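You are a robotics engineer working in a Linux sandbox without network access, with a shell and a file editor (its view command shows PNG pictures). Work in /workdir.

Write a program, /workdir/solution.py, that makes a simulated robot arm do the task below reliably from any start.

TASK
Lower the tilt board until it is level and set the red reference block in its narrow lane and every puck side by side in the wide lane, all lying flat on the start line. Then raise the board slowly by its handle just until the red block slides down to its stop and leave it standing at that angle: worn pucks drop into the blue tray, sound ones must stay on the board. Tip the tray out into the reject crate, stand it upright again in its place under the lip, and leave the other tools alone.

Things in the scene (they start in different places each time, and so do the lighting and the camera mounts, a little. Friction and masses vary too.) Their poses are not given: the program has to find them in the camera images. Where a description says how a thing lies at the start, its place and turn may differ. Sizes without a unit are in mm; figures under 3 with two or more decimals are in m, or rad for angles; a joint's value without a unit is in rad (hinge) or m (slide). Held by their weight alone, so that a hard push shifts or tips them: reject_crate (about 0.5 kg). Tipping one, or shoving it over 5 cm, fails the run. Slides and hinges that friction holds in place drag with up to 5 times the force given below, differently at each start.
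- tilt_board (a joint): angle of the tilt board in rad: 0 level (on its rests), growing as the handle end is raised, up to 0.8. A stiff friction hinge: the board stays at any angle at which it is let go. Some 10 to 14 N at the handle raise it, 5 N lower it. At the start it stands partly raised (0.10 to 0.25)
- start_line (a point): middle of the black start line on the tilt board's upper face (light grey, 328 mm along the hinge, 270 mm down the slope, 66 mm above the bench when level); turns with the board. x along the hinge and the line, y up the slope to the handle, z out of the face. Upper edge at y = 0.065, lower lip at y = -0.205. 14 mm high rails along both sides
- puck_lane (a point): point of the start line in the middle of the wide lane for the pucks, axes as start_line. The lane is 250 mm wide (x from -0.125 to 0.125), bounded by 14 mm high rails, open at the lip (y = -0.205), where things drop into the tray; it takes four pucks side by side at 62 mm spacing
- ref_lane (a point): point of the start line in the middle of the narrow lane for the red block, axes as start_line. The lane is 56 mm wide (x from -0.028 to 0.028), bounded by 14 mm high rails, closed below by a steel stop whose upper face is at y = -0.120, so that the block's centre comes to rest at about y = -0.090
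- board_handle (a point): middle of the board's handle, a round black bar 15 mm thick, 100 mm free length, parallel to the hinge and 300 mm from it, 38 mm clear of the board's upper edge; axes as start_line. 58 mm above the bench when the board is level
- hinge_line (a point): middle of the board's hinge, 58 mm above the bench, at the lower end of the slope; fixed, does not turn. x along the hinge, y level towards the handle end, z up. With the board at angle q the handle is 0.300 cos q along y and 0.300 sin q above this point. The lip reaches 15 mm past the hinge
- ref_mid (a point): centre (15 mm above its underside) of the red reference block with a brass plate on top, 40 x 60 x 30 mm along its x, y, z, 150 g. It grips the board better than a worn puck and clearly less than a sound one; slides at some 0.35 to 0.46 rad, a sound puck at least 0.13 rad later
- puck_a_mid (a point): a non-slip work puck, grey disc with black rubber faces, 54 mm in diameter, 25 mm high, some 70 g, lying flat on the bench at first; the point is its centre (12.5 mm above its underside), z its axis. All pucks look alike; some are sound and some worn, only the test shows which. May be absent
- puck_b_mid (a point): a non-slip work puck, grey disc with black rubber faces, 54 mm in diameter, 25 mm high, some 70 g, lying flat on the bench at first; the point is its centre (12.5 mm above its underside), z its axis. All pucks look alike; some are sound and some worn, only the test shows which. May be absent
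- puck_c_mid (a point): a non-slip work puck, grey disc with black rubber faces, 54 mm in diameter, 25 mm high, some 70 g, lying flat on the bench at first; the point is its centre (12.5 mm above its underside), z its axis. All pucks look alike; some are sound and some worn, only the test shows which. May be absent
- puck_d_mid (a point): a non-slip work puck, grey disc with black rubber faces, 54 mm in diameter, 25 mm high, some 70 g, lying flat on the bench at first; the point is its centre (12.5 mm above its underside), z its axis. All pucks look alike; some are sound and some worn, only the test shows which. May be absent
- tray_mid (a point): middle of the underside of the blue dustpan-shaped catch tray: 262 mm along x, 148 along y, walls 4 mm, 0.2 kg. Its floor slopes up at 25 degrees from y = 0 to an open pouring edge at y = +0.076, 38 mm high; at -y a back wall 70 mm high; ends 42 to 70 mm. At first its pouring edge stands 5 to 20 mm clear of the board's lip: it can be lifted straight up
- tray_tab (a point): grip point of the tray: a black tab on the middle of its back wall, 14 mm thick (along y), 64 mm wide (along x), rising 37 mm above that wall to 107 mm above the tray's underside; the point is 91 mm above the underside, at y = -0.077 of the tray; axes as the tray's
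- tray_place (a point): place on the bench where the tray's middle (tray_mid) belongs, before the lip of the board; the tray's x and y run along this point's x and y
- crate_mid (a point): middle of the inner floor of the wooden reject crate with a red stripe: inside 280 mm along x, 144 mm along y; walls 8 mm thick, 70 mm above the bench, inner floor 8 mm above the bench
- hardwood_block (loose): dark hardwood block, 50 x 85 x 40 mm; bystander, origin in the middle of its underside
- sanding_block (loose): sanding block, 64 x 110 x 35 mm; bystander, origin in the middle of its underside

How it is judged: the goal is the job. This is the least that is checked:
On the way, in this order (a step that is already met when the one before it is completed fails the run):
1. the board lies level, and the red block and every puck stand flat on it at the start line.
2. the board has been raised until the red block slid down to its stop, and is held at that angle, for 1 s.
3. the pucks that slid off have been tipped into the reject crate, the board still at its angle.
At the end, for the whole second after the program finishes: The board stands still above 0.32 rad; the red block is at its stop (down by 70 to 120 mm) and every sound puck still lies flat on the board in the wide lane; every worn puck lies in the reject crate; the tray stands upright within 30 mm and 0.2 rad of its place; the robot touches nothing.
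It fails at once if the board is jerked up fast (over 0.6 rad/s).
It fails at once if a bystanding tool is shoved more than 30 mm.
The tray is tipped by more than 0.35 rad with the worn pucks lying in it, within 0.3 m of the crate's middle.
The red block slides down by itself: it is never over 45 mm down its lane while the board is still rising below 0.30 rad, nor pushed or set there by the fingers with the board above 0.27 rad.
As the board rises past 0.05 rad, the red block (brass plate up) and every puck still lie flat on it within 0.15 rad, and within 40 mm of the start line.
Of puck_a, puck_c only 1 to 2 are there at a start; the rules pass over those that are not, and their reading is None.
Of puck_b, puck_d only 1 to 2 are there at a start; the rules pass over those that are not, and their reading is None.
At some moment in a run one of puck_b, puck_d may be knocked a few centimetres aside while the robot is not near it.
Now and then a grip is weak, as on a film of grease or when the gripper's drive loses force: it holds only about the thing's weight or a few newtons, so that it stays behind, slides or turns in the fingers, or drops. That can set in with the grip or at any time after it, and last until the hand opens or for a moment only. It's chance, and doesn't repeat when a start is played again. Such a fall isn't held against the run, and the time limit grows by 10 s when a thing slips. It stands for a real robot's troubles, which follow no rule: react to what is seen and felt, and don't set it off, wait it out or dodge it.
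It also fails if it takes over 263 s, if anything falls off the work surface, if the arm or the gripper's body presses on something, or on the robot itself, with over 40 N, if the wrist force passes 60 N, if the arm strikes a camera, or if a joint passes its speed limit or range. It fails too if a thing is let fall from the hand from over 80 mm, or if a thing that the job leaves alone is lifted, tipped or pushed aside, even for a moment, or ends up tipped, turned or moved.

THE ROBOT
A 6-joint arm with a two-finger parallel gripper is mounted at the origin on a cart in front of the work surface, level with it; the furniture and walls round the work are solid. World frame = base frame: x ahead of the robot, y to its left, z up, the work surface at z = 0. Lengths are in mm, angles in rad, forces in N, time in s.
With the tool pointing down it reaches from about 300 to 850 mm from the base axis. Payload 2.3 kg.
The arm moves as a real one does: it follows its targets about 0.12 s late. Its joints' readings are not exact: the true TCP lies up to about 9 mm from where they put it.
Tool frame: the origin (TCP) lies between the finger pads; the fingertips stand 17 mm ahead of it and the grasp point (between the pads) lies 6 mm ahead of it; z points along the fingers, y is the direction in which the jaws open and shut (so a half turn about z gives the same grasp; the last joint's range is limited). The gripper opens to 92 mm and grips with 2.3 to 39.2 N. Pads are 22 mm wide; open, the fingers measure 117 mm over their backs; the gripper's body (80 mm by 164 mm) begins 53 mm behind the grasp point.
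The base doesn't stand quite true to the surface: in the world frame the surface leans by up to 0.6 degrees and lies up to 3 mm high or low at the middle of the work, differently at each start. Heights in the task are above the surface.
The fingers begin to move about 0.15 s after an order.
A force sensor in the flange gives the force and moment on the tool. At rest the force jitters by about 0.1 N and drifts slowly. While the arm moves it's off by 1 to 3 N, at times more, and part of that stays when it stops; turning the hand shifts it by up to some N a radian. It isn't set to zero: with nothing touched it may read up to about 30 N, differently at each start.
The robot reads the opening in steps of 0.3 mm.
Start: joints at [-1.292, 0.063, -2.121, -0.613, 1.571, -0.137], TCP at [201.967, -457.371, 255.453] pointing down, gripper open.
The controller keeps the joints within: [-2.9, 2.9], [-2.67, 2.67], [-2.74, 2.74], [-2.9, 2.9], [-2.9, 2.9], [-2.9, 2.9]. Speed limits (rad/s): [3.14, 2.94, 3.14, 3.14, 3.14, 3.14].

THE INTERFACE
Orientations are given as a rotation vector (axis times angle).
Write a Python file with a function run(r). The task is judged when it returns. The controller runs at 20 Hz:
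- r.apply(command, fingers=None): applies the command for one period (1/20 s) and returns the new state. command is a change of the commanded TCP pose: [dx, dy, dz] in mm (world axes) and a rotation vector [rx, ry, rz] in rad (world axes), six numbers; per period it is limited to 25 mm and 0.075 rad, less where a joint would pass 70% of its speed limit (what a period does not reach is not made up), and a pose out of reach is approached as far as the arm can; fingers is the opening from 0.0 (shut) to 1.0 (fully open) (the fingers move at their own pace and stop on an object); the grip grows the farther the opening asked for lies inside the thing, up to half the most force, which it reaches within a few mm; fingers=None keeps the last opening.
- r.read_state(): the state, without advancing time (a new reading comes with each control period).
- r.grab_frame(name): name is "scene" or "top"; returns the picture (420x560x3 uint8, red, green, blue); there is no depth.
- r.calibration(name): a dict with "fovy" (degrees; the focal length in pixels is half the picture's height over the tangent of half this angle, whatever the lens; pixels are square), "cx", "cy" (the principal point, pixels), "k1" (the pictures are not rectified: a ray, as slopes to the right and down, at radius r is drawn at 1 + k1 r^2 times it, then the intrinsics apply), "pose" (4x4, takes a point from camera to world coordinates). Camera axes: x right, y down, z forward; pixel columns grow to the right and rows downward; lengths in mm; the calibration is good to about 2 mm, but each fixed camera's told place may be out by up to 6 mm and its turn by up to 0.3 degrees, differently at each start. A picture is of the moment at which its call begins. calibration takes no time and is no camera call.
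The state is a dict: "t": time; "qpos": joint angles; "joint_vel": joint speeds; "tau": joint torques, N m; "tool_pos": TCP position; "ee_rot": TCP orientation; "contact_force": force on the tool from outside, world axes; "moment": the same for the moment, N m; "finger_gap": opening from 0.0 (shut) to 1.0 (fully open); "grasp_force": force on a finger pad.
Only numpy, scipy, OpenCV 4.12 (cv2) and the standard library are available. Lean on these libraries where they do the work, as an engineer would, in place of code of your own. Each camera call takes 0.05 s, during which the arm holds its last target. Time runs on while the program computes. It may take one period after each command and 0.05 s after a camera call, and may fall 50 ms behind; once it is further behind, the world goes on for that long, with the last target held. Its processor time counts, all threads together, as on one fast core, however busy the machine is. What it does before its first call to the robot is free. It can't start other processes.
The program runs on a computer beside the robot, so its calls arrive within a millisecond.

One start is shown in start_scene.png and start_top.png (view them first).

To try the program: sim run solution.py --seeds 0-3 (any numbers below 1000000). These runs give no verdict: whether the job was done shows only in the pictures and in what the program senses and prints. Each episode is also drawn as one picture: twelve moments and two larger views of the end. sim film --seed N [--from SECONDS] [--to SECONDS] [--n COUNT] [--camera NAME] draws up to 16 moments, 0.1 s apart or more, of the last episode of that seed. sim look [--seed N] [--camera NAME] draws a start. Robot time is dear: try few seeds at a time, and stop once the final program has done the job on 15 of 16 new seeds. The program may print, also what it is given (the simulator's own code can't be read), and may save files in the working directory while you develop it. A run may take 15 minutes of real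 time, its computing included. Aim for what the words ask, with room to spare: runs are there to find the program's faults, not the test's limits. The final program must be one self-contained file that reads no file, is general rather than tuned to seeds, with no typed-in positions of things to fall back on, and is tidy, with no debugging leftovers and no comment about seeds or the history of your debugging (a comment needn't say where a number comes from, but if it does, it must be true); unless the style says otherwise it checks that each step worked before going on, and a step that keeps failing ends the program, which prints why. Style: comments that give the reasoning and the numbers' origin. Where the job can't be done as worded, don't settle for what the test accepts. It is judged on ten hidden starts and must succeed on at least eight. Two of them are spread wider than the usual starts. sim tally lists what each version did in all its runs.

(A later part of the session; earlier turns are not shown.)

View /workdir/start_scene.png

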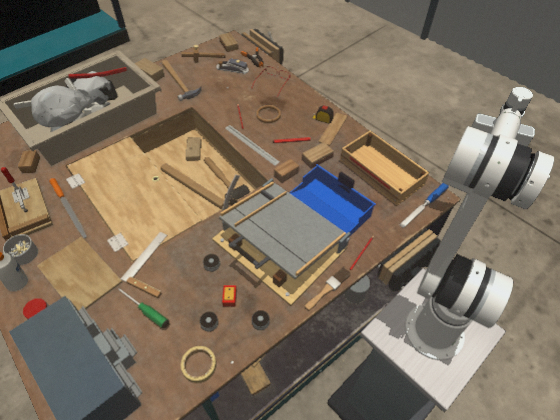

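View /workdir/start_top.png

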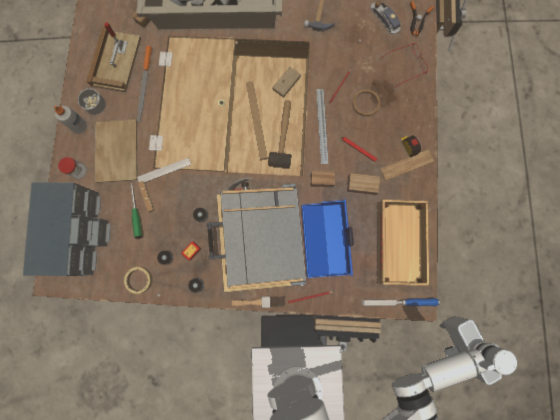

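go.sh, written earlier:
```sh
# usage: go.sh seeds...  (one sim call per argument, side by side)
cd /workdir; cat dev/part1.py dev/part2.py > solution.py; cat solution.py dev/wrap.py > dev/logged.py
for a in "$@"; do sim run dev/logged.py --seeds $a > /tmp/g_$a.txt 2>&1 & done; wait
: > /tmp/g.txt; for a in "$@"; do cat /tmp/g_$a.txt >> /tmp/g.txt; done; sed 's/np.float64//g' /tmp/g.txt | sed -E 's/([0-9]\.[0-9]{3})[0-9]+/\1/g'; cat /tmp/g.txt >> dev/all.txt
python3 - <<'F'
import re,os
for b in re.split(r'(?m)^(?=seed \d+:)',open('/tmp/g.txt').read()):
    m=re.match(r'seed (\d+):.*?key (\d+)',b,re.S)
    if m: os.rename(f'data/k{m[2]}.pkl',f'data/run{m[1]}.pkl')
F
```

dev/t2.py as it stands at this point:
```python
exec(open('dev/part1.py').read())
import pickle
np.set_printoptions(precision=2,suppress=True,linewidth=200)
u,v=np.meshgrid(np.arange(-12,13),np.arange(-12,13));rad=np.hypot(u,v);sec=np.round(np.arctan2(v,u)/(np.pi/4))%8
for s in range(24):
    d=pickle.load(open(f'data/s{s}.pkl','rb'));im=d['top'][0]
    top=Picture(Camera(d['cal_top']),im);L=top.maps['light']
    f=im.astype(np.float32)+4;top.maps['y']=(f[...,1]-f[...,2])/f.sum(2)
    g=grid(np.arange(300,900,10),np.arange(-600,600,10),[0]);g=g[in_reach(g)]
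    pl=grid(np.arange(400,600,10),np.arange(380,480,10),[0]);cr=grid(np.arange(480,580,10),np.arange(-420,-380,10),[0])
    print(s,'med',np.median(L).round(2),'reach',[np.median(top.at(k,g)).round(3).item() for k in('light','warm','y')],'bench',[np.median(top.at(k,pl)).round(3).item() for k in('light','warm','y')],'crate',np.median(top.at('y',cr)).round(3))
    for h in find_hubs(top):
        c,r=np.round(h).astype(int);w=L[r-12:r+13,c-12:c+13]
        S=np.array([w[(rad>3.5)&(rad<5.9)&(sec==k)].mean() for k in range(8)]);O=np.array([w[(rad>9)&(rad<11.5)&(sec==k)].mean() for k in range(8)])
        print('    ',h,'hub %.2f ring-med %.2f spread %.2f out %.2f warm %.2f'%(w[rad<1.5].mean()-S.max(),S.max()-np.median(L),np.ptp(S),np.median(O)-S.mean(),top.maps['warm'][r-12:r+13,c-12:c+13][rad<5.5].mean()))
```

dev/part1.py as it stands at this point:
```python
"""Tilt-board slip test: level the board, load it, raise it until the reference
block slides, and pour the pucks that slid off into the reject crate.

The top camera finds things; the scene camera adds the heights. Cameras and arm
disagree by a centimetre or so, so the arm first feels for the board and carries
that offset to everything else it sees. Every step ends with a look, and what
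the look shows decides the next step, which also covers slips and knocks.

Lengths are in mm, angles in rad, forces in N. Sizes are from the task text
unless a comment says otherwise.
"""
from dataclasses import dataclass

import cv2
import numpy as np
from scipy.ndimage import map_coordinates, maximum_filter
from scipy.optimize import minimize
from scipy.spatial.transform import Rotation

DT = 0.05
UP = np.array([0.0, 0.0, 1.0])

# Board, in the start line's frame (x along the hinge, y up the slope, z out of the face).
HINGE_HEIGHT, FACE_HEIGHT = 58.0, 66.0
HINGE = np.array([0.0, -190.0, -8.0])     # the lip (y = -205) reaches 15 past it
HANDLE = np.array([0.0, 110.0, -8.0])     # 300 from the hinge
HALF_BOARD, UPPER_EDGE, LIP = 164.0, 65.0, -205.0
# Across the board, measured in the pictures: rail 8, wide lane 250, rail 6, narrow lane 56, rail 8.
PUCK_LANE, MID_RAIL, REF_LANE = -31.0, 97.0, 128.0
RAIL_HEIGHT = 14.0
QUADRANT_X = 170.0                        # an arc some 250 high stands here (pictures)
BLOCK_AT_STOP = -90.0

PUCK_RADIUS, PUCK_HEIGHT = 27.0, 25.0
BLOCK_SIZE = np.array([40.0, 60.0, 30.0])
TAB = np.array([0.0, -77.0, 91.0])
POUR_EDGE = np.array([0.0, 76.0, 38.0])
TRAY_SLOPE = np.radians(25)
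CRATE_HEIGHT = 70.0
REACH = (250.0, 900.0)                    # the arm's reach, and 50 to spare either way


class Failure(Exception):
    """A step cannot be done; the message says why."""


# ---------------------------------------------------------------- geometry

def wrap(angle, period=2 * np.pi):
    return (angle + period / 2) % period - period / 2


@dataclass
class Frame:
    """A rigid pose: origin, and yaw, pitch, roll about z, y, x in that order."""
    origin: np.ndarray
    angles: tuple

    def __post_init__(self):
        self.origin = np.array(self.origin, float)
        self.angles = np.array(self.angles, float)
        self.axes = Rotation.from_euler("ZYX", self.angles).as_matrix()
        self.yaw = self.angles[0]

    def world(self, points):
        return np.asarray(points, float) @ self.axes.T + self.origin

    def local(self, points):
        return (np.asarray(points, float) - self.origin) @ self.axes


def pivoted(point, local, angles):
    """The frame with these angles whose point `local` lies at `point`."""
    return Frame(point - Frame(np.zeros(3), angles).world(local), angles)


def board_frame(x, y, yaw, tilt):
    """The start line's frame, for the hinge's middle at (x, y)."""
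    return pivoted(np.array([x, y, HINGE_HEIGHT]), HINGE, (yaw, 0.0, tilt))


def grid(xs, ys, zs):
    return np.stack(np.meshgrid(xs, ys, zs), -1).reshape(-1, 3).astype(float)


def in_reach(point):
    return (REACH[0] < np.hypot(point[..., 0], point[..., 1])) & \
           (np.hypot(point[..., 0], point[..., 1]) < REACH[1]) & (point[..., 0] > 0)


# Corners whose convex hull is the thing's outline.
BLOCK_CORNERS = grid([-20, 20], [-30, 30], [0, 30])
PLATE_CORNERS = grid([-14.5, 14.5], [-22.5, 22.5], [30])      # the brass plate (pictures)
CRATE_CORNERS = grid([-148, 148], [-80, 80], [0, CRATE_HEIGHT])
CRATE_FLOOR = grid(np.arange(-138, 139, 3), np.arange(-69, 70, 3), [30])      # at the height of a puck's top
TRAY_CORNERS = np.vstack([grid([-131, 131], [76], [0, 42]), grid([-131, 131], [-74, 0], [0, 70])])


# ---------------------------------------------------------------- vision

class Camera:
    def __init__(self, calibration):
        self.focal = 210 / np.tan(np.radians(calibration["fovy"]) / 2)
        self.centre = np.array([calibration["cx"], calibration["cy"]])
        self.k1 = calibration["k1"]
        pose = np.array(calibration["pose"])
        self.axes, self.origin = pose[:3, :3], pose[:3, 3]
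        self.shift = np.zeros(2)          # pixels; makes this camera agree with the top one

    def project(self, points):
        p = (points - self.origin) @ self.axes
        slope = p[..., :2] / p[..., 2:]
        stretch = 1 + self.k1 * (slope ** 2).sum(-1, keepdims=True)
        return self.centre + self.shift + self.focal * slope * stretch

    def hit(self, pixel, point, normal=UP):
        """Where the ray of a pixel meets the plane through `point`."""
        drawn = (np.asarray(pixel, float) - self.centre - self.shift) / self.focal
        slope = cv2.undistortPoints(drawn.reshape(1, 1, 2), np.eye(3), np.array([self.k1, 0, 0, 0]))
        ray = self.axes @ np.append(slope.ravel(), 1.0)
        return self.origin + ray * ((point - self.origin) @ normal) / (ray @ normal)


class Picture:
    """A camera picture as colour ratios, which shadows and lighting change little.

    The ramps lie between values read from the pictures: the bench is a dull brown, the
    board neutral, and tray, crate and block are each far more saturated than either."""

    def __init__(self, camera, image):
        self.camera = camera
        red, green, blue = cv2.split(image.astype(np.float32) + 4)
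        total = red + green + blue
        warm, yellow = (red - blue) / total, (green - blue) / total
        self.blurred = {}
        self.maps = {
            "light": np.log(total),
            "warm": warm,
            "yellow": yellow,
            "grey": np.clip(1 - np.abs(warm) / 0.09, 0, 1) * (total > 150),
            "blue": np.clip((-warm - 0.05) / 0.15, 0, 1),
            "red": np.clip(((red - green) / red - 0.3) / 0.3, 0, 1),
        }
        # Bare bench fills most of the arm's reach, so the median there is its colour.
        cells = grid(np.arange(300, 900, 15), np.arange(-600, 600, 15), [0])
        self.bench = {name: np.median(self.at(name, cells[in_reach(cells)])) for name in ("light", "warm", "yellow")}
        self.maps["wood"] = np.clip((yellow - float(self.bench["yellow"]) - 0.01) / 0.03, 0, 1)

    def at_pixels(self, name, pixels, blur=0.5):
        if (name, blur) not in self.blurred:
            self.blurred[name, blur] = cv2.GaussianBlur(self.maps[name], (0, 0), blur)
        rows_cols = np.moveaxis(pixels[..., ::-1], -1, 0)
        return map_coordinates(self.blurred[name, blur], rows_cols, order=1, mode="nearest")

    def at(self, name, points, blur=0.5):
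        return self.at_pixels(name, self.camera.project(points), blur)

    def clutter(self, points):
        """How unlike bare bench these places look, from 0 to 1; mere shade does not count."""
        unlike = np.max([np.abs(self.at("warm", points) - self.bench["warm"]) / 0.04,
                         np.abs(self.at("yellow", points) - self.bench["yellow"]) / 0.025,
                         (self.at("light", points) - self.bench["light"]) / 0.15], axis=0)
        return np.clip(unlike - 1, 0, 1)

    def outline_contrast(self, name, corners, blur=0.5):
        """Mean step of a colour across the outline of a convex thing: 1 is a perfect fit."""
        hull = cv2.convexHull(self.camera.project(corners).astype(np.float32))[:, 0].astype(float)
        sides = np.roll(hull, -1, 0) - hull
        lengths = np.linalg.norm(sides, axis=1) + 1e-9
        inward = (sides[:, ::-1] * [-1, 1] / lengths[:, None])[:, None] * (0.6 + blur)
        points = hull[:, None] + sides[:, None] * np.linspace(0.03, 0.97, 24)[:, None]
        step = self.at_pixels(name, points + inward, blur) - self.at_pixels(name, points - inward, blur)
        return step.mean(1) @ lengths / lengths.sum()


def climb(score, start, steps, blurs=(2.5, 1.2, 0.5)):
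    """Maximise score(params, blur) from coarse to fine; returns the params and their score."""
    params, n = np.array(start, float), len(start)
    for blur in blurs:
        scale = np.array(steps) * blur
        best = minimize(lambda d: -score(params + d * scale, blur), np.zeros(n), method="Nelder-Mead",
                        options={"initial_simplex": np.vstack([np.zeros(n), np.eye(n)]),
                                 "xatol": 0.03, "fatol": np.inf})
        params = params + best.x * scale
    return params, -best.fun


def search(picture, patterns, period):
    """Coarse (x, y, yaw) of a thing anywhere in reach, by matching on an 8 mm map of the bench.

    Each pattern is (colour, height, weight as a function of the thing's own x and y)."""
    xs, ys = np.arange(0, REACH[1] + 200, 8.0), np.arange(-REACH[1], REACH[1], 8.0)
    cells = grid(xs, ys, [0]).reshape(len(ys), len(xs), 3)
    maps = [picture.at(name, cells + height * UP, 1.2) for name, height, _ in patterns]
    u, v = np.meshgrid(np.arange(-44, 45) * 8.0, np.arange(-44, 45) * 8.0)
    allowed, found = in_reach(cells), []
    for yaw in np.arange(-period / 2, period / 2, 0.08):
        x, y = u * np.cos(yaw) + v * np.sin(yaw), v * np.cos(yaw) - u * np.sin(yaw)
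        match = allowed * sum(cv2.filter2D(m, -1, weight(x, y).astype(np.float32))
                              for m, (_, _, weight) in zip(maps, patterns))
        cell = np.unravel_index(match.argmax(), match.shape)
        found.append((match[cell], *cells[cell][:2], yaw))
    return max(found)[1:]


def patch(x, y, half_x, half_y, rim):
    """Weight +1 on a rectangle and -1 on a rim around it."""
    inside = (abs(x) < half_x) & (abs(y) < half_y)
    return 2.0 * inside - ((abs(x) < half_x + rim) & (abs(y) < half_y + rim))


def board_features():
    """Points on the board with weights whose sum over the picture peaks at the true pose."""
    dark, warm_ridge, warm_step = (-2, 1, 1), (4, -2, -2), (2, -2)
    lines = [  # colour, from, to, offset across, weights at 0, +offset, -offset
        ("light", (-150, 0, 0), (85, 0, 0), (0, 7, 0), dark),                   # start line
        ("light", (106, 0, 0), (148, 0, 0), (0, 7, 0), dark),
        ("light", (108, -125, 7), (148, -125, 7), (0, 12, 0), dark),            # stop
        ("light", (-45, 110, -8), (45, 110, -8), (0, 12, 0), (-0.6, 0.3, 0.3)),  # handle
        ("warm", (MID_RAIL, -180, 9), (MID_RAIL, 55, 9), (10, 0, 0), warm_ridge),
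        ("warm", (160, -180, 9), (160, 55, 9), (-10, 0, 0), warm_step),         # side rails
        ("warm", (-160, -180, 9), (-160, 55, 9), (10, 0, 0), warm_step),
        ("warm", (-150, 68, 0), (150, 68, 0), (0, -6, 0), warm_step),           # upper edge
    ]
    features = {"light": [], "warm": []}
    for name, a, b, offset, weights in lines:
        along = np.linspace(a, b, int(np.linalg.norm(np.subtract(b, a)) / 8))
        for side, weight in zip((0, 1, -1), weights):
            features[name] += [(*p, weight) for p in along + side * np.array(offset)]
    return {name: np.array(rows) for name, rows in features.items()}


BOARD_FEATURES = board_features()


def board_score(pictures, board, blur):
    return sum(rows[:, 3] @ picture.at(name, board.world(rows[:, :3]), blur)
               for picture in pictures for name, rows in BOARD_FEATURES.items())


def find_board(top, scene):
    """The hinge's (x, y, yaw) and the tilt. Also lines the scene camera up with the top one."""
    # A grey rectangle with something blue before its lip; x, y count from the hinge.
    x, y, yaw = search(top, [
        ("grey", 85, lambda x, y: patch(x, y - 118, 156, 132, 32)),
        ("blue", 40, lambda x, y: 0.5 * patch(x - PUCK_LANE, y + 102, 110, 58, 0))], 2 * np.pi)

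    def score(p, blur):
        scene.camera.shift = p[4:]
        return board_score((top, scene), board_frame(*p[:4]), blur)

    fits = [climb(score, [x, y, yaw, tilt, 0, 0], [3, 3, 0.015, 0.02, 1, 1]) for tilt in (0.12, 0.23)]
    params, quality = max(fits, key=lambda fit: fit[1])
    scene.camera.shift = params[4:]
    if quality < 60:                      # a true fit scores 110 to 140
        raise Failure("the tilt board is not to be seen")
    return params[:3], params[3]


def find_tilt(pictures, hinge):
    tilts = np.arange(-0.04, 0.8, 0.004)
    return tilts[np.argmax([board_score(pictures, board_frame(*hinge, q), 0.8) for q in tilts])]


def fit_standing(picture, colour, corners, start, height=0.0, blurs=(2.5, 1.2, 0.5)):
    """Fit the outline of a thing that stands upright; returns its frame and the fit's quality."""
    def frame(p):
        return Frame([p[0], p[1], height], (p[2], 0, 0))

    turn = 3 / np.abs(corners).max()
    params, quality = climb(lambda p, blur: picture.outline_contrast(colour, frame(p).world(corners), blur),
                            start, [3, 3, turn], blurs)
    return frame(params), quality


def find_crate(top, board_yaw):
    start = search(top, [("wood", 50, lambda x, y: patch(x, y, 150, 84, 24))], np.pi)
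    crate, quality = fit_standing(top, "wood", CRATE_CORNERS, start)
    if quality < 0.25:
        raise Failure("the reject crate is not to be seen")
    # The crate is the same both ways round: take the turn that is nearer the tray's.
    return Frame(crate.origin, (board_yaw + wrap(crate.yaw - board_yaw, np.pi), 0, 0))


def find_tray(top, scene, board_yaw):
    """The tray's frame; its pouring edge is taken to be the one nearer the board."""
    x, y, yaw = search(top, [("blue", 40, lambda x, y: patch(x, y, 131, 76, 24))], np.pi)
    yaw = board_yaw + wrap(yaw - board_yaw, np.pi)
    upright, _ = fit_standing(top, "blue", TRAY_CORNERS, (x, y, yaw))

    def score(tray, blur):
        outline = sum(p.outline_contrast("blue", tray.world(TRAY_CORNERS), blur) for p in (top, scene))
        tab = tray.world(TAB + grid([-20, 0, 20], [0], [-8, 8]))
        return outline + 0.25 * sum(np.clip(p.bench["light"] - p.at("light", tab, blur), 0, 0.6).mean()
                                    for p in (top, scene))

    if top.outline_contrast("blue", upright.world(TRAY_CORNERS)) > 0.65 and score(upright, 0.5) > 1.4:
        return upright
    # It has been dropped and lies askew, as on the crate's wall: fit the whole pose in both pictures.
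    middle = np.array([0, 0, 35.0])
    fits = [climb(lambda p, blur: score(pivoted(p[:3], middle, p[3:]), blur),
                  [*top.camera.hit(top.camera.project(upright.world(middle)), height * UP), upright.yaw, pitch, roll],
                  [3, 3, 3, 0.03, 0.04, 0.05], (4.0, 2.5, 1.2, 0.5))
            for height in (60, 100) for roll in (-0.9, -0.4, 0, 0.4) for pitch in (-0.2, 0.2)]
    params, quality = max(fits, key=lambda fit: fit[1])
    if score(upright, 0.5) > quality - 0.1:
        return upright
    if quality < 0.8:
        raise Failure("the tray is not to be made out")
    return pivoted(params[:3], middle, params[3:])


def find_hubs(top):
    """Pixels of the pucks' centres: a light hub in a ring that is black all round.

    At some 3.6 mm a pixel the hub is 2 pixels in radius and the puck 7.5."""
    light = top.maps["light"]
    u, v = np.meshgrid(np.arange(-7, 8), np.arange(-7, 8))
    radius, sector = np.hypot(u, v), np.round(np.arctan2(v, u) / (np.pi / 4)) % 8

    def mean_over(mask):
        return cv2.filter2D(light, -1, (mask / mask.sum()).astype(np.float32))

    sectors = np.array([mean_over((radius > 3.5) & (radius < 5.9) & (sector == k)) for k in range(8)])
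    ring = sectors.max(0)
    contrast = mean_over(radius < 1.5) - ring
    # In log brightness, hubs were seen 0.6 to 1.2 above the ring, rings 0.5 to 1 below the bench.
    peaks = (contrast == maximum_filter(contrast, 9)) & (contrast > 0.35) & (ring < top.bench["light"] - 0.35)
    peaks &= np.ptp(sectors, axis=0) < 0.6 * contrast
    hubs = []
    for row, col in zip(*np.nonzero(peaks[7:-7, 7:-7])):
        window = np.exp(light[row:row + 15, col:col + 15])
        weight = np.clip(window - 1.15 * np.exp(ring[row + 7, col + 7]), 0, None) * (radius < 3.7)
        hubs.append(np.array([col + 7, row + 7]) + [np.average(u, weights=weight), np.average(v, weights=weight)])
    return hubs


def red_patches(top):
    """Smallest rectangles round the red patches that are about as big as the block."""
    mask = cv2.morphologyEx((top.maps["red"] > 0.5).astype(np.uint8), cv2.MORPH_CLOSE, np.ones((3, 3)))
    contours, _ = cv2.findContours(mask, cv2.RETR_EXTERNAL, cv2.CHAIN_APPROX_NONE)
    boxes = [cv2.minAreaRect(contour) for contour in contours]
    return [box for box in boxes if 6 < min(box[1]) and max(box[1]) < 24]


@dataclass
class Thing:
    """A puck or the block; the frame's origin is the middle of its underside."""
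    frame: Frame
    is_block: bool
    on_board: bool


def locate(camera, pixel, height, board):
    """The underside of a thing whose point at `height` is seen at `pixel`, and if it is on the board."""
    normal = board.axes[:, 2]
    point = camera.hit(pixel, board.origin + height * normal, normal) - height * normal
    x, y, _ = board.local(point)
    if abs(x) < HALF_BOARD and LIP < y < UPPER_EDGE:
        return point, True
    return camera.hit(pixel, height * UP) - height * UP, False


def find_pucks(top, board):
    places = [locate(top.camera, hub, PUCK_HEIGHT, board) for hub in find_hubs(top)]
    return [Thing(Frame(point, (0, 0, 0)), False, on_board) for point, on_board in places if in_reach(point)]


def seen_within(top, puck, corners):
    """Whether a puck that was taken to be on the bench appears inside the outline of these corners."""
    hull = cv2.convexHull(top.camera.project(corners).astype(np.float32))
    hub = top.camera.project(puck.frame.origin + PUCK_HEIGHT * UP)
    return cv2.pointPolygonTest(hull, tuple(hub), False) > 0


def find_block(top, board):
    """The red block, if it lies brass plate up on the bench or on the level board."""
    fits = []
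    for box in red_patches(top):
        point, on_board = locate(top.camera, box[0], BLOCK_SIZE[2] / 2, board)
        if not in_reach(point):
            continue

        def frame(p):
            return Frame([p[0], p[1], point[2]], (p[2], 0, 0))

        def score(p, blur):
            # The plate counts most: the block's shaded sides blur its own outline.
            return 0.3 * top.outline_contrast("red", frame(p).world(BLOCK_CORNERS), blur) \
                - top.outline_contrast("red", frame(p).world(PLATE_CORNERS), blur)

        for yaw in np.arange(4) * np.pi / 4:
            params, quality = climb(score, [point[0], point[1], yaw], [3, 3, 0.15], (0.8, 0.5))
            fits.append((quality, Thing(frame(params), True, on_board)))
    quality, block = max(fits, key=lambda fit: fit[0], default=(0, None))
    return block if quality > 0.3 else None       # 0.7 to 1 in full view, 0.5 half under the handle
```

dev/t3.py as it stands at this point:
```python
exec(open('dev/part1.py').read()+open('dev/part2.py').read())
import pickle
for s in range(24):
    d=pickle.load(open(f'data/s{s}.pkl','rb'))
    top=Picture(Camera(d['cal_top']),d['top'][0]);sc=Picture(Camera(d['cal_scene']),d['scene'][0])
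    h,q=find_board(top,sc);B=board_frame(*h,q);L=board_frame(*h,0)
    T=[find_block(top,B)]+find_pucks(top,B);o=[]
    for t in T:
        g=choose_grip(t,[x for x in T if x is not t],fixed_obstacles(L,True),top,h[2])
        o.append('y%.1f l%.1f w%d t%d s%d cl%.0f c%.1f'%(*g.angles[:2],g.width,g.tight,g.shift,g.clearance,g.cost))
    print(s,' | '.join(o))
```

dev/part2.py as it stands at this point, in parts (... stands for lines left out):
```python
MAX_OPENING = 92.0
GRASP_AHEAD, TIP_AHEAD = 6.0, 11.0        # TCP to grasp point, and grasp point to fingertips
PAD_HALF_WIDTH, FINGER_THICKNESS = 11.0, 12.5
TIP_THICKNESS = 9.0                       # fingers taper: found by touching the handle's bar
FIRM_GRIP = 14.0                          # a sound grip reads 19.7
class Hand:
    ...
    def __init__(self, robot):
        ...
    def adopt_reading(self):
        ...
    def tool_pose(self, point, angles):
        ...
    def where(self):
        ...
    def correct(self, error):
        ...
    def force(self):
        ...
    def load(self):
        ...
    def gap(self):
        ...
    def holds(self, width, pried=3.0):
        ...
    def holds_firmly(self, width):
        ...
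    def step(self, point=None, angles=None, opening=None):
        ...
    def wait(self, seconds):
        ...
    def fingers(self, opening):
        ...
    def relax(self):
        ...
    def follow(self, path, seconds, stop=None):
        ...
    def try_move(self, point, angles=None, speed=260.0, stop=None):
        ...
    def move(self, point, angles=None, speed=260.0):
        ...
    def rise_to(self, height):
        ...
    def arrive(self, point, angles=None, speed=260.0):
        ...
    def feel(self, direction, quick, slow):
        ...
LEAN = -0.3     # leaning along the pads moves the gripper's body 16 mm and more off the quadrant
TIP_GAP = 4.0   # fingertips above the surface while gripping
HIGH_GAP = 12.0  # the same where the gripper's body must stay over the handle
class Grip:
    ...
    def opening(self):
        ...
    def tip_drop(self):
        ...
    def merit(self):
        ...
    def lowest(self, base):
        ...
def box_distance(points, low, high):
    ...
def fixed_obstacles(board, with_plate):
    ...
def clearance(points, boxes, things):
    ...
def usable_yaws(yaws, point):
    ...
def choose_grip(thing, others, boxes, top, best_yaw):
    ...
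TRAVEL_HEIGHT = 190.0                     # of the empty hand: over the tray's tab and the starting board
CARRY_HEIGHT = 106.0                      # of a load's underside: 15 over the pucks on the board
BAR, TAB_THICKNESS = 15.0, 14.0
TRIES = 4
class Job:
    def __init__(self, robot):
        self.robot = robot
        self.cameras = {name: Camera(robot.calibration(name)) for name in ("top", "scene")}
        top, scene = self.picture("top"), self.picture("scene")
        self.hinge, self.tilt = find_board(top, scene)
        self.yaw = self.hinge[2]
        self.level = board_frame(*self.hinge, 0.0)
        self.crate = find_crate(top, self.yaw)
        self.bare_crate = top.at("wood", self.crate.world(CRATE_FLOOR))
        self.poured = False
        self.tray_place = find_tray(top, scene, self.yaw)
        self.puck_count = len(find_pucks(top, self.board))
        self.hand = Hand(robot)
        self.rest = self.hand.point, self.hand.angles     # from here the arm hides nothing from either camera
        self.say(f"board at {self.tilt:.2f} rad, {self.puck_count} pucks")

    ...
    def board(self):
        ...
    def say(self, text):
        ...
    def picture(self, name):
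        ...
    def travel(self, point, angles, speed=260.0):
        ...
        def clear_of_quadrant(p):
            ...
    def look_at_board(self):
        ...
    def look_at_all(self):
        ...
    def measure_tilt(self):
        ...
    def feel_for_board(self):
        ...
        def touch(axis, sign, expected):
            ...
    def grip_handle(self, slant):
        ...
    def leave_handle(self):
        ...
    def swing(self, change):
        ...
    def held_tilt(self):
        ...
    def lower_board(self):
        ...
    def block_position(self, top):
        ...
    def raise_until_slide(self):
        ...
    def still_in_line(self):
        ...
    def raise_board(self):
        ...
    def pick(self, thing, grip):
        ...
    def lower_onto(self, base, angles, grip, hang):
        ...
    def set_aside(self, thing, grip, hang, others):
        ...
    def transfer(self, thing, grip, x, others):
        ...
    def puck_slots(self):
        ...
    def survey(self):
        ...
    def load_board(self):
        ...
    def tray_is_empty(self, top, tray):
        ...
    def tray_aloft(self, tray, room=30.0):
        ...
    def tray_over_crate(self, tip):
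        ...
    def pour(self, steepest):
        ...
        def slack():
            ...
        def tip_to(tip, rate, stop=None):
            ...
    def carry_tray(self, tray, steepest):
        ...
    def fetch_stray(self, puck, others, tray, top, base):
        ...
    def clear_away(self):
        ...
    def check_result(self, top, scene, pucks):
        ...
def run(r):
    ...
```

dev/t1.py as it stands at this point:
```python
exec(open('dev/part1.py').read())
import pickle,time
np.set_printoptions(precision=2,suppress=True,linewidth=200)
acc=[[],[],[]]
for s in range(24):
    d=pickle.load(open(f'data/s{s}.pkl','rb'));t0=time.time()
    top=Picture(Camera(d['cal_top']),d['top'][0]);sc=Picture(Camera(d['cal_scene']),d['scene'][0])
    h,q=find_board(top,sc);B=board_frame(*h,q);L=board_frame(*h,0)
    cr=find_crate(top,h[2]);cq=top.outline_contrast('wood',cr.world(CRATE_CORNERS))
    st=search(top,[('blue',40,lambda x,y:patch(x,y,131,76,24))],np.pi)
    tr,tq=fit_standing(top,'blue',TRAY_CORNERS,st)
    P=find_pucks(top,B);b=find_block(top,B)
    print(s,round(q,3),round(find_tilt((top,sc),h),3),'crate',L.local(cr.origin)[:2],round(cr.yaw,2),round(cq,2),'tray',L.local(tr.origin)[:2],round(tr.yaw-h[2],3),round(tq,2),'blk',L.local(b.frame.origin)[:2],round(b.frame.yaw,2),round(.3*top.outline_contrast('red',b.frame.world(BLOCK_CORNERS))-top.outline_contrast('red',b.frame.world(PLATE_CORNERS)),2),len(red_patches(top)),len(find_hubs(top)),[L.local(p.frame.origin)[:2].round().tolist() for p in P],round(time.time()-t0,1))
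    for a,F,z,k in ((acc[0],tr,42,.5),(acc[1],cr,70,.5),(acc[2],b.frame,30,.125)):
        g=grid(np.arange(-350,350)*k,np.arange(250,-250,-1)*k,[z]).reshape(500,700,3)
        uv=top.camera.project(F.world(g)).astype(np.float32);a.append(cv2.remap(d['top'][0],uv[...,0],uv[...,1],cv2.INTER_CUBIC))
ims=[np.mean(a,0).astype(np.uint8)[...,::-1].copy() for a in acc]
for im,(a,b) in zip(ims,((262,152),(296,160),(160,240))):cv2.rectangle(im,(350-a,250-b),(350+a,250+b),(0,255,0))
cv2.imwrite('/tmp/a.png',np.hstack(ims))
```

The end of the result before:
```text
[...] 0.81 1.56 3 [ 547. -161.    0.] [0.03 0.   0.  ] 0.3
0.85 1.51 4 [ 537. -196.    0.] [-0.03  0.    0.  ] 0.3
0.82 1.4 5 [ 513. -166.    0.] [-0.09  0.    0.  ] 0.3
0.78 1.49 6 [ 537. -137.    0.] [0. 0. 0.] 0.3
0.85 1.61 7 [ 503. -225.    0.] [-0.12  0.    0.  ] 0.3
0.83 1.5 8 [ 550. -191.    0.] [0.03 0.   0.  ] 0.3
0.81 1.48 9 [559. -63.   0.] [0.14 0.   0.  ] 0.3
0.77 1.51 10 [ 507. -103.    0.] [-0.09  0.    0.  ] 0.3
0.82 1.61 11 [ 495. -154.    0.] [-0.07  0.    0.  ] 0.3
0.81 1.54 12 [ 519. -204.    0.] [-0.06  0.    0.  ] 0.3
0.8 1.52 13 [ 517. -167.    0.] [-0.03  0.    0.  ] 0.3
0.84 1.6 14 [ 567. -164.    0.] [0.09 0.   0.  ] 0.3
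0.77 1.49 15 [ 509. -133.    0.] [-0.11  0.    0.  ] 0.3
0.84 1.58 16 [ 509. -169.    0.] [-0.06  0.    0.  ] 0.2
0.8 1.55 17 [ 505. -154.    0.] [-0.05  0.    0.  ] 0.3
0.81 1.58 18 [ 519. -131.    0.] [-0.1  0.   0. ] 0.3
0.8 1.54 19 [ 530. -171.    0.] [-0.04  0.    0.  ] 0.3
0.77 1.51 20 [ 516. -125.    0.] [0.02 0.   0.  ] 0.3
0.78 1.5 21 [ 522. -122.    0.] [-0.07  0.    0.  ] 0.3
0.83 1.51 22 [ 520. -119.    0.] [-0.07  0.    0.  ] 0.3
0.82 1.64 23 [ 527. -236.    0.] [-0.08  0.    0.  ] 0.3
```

```bash
cd /workdir; python3 - <<'E'
s=open('dev/part1.py').read()
s=s.replace('''def find_tray(top, scene, board_yaw):
    """The tray's frame; its pouring edge is taken to be the one nearer the board."""
''','''def find_upright_tray(top, board_yaw):
    """The tray's frame if it stands on the bench, with its pouring edge the one towards the board."""
''').replace('''    upright, _ = fit_standing(top, "blue", TRAY_CORNERS, (x, y, yaw))

''','''    tray, quality = fit_standing(top, "blue", TRAY_CORNERS, (x, y, yaw))
    if quality < 0.15:
        raise Failure("the tray is not to be seen")
    return tray


def find_tray(top, scene, board_yaw):
    """The tray's frame, however it lies."""
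    upright = find_upright_tray(top, board_yaw)

''').replace('''    if top.outline_contrast("blue", upright.world(TRAY_CORNERS)) > 0.65 and score(upright, 0.5) > 1.4:
''','''    # A standing tray scores 0.77 or more by its outline from above, and 1.4 or more in all.
    if top.outline_contrast("blue", upright.world(TRAY_CORNERS)) > 0.68 and score(upright, 0.5) > 1.3:
''')
open('dev/part1.py','w').write(s)
s=open('dev/part2.py').read()
s=s.replace("self.tray_place = find_tray(top, scene, self.yaw)","self.tray_place = find_upright_tray(top, self.yaw)")
open('dev/part2.py','w').write(s)
E
cat > dev/ends.py <<'E'
import pickle,cv2,numpy as np,sys
ims=[]
for s in sys.argv[1:]:
  L,P,cal=pickle.load(open(f'data/run{s}.pkl','rb'))
  p=[p for p in P if p[1]=='top'][-1]
  im=cv2.resize(cv2.imdecode(p[2],1)[150:320,140:450,::-1],None,fx=2.2,fy=2.2,interpolation=cv2.INTER_CUBIC);cv2.putText(im,s,(5,20),0,.7,(0,255,255),2);ims.append(im)
while len(ims)%2:ims.append(0*ims[0])
cv2.imwrite('/tmp/a.png',np.vstack([np.hstack(ims[i:i+2]) for i in range(0,len(ims),2)]))
E
time bash dev/go.sh 18,21 20,23; python3 dev/ends.py 18 21 20 23
```

View /tmp/a.png

```text
seed 18: ran (161.87 s, 4.83 s of it while the program computed)
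  peaks (forces smoothed over 0.04 s; joint_speed as a share of its limit): {'wrist_N': 25.82, 'joint_speed': 0.46}
  printed:
       0.8 s  board at 0.24 rad, 4 pucks
      16.2 s  arm less camera: [ 1.3 -5.   9.9] mm
      22.9 s  lowering: drag 6 N, rests felt: True, at -0.006
      27.3 s  seen [-189.7  310.5] [ 20.2 148.3] [-51.6 269.1] [-63.2 161.6] [-200.4  134.5] yaw 1.192
      27.9 s  moving the block to x = 128.0 Grip(angles=((1.082), -0.3, 0), width=(60.0), tight=False, shift=0.0, cost=(0.834), clearance=(56.450))
      34.8 s  surface -2.6
      41.9 s  early 0.9
      45.7 s  seen [131.9  -1.4] [ 20.2 148.3] [-51.6 269.1] [-63.2 161.5] [-200.4  134.6] yaw -0.014
      46.6 s  moving a puck to x = -61.4 Grip(angles=((-0.109), 0, 0), width=54.0, tight=False, shift=0.0, cost=(6.800e-17), clearance=(31.035))
      52.5 s  surface 0.3
      58.0 s  early -2.2
      61.0 s  seen [131.8  -1.4] [ 20.2 148.3] [-63.3 161.5] [-62.4  -1.7] [-200.4  134.6] yaw -0.010
      61.7 s  moving a puck to x = -122.2 Grip(angles=((-0.371), 0, 0), width=54.0, tight=False, shift=0.0, cost=(0.183), clearance=(13.687))
      67.5 s  surface -3.6
      72.7 s  early -3.1
      75.7 s  seen [131.8  -1.4] [ 20.2 148.3] [-63.3 161.5] [-62.4  -1.7] [-123.7   -1.9] yaw -0.009
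      76.0 s  moving a puck to x = -0.6 Grip(angles=((-0.895), -0.3, 0), width=54.0, tight=False, shift=0.0, cost=(1.449), clearance=(12.221))
      81.9 s  surface -1.3
      87.6 s  early -1.4
      90.7 s  seen [131.8  -1.4] [ 20.2 148.3] [-2.  -1.3] [-62.4  -1.7] [-123.7   -2. ] yaw -0.010
      90.9 s  moving a puck to x = 60.2 Grip(angles=((-1.680), -0.3, 0), width=54.0, tight=False, shift=0.0, cost=(1.999), clearance=(10.853))
      97.3 s  surface 0.3
     103.8 s  early -0.3
     106.9 s  seen [131.8  -1.4] [59.4 -1.3] [-1.9 -1.3] [-62.4  -1.7] [-123.7   -2. ] yaw -0.010
     124.0 s  block at its stop, board at 0.460 rad, pull 12 N
     131.3 s  tray [-0.3 -6.9  0. ] [0.005 0.    0.   ] empty False pucks [[60.0, -337.0, -66.0], [-2.0, -26.0, 81.0], [-63.0, -26.0, 81.0], [-120.0, -340.0, -66.0]]
     159.9 s  tray [-0.7 -2.2  0. ] [0.012 0.    0.   ] empty True pucks [[-2.0, -26.0, 81.0], [-63.0, -26.0, 81.0]]
     159.9 s  hidden 4869
     159.9 s  done: board at 0.45 rad, 2 sound on it, 2 worn in the crate
    key 87171816
    qmin [-1.29 -0.24 -2.4  -1.84  0.66 -0.95] qmax [ 0.7   1.02 -1.2  -0.22  1.81  2.14]
seed 21: ran (140.91 s, 2.91 s of it while the program computed)
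  peaks (forces smoothed over 0.04 s; joint_speed as a share of its limit): {'wrist_N': 32.27, 'joint_speed': 0.49}
  printed:
       0.6 s  board at 0.20 rad, 2 pucks
      16.1 s  arm less camera: [-2.5 -6.3  8.2] mm
      22.1 s  lowering: drag 6 N, rests felt: True, at -0.001
      26.4 s  seen [  8.5 154.3] [-77.  164.7] [-171.9  162.4] yaw -0.177
      26.8 s  moving the block to x = 128.0 Grip(angles=((-1.841), -0.3, 0), width=(40.0), tight=False, shift=-15, cost=(8.723), clearance=(16.889))
      33.5 s  surface -0.9
      38.6 s  early -0.9
      42.8 s  seen [-30.9 -15.7] [-77.  164.7] [-208.2   98.5] yaw -0.027
      43.1 s  moving the block to x = 128.0 Grip(angles=((-0.120), -0.3, 0), width=(60.0), tight=False, shift=0.0, cost=(0.018), clearance=(28.049))
      47.9 s  surface -1.2
      53.1 s  early -0.7
      56.9 s  seen [128.7  -0.5] [-76.9 164.6] [-208.2   98.5] yaw 0.097
      57.3 s  moving a puck to x = -81.7 Grip(angles=((-0.617), 0, 0), width=54.0, tight=False, shift=0.0, cost=(0.366), clearance=(15.435))
      62.8 s  surface -0.9
      67.8 s  early -0.5
      70.8 s  seen [128.7  -0.5] [-76.9 164.6] [-81.7  -0.6] yaw 0.096
      70.9 s  moving a puck to x = 19.7 Grip(angles=((-0.617), -0.3, 0), width=54.0, tight=False, shift=0.0, cost=(1.266), clearance=(15.692))
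      76.7 s  surface -1.2
      82.2 s  early -1.2
      85.3 s  seen [128.7  -0.5] [19.6 -0.4] [-81.7  -0.7] yaw 0.095
     103.4 s  block at its stop, board at 0.467 rad, pull 10 N
     110.8 s  tray [-0.3 -1.4  0. ] [0.013 0.    0.   ] empty False pucks [[20.0, -25.0, 86.0], [-81.0, -343.0, -66.0]]
     139.1 s  tray [-0.6 -4.3  0. ] [0.008 0.    0.   ] empty True pucks [[20.0, -25.0, 86.0]]
     139.1 s  hidden 2376
     139.1 s  done: board at 0.47 rad, 1 sound on it, 1 worn in the crate
    key 87218571
    qmin [-1.3  -0.26 -2.4  -2.15  0.82 -1.14] qmax [ 0.58  1.   -1.29 -0.19  1.77  2.35]
seed 18 drawn, picture: /workdir/pics/film_39_18.png
seed 21 drawn, picture: /workdir/pics/film_39_21.png
2 run
seed 20: ran (112.57 s, 4.38 s of it while the program computed)
  peaks (forces smoothed over 0.04 s; joint_speed as a share of its limit): {'wrist_N': 23.83, 'joint_speed': 0.46}
  printed:
       0.7 s  board at 0.14 rad, 4 pucks
      15.9 s  arm less camera: [4.8 5.9 9.1] mm
      21.5 s  lowering: drag 6 N, rests felt: True, at -0.021
      25.9 s  seen [-140.7  189. ] [ 43.6 163.2] [-11.4 282.3] [-61.7 193.9] [-102.   290.3] yaw 0.116
      26.7 s  moving the block to x = 128.0 Grip(angles=((0.120), -0.3, 0), width=(60.0), tight=False, shift=0.0, cost=(0.080), clearance=(29.814))
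      33.0 s  surface -6.7
      39.2 s  early -1.8
      43.0 s  seen [129.6  -0.5] [ 43.6 163.2] [-11.4 282.3] [-61.7 193.9] [-102.   290.3] yaw 0.001
      43.7 s  moving a puck to x = -0.6 Grip(angles=((0.005), 0, 0), width=54.0, tight=False, shift=0.0, cost=(1.833e-16), clearance=(28.261))
      50.0 s  surface -3.4
      55.6 s  early -3.0
      58.7 s  seen [129.5  -0.5] [ 43.6 163.2] [-0.1 -0.5] [-61.7 193.9] [-102.   290.3] yaw -0.004
      59.4 s  moving a puck to x = -122.2 Grip(angles=((0.005), 0, 0), width=54.0, tight=False, shift=0.0, cost=(1.056e-16), clearance=(28.360))
      65.8 s  surface -4.7
      71.6 s  early -5.1
      74.7 s  seen [129.5  -0.5] [ 43.6 163.2] [-0.  -0.6] [-61.7 193.9] [-122.5   -1.3] yaw -0.004
      75.0 s  moving a puck to x = -61.4 Grip(angles=((-0.780), 0, 0), width=54.0, tight=False, shift=0.0, cost=(0.549), clearance=(12.090))
      81.3 s  surface -4.0
      86.9 s  early -3.6
      89.9 s  seen [129.5  -0.5] [ 43.7 163.2] [-0.  -0.5] [-62.4  -0.9] [-122.5   -1.3] yaw -0.004
      90.1 s  moving a puck to x = 60.2 Grip(angles=((-1.565), -0.3, 0), width=54.0, tight=False, shift=0.0, cost=(1.999), clearance=(22.640))
      96.8 s  surface -2.7
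     103.5 s  early -2.1
    Stopped: 3 of 4 pucks are seen lying flat, the red block is seen plate up
    key 84622381
    qmin [-1.29 -0.13 -2.44 -1.86  1.27 -0.32] qmax [ 0.7   0.98 -1.36 -0.3   1.72  2.1 ]
seed 23: ran (138.37 s, 2.67 s of it while the program computed)
  peaks (forces smoothed over 0.04 s; joint_speed as a share of its limit): {'wrist_N': 26.25, 'joint_speed': 0.36}
  printed:
       0.6 s  board at 0.18 rad, 2 pucks
      15.0 s  arm less camera: [ 1.7  3.4 12.4] mm
      21.0 s  lowering: drag 6 N, rests felt: True, at -0.023
      25.5 s  seen [-203.6  361.3] [-42.  328.2] [-106.4  269.3] yaw 0.248
      26.0 s  moving the block to x = 128.0 Grip(angles=((0.149), -0.3, 0), width=(60.0), tight=False, shift=0.0, cost=(0.173), clearance=(56.803))
      33.0 s  surface -6.7
      40.2 s  early -2.1
      44.0 s  seen [126.7  -0.8] [-98.2 322.5] [-106.4  269.1] yaw 0.017
      44.3 s  moving a puck to x = -81.7 Grip(angles=((0.948), 0, 0), width=54.0, tight=False, shift=0.0, cost=(0.733), clearance=(16.050))
      51.1 s  surface -4.4
      57.4 s  early -4.1
      60.5 s  seen [126.6  -0.8] [-107.4  266.7] [-81.6  -0. ] yaw 0.010
      60.6 s  moving a puck to x = 19.7 Grip(angles=((-0.098), 0, 0), width=54.0, tight=False, shift=0.0, cost=(0.0), clearance=(64.946))
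      66.9 s  surface -5.0
      72.6 s  early -3.0
      75.7 s  seen [126.6  -0.8] [18.7 -0.4] [-81.7  -0. ] yaw 0.009
      91.6 s  block at its stop, board at 0.437 rad, pull 9 N
      98.6 s  tray [-1.3 -5.6  0. ] [0.042 0.    0.   ] empty False pucks [[18.0, -22.0, 79.0], [-78.0, -345.0, -66.0]]
     104.5 s  poor grip on the tray
     108.9 s  tray [-1.2 -7.7  0. ] [0.039 0.    0.   ] empty False pucks [[18.0, -22.0, 79.0], [-78.0, -347.0, -66.0]]
     136.5 s  tray [ 0.1 -5.3  0. ] [0.004 0.    0.   ] empty True pucks [[18.0, -22.0, 79.0]]
     136.6 s  hidden 2061
     136.6 s  done: board at 0.43 rad, 1 sound on it, 1 worn in the crate
    key 80003625
    qmin [-1.29 -0.2  -2.44 -2.07  0.54 -1.09] qmax [ 0.76  1.17 -1.22 -0.41  1.75  0.59]
seed 20 drawn, picture: /workdir/pics/film_37_20.png
seed 23 drawn, picture: /workdir/pics/film_37_23.png
2 run

real	5m48.283s
user	0m0.155s
sys	0m0.083s
```

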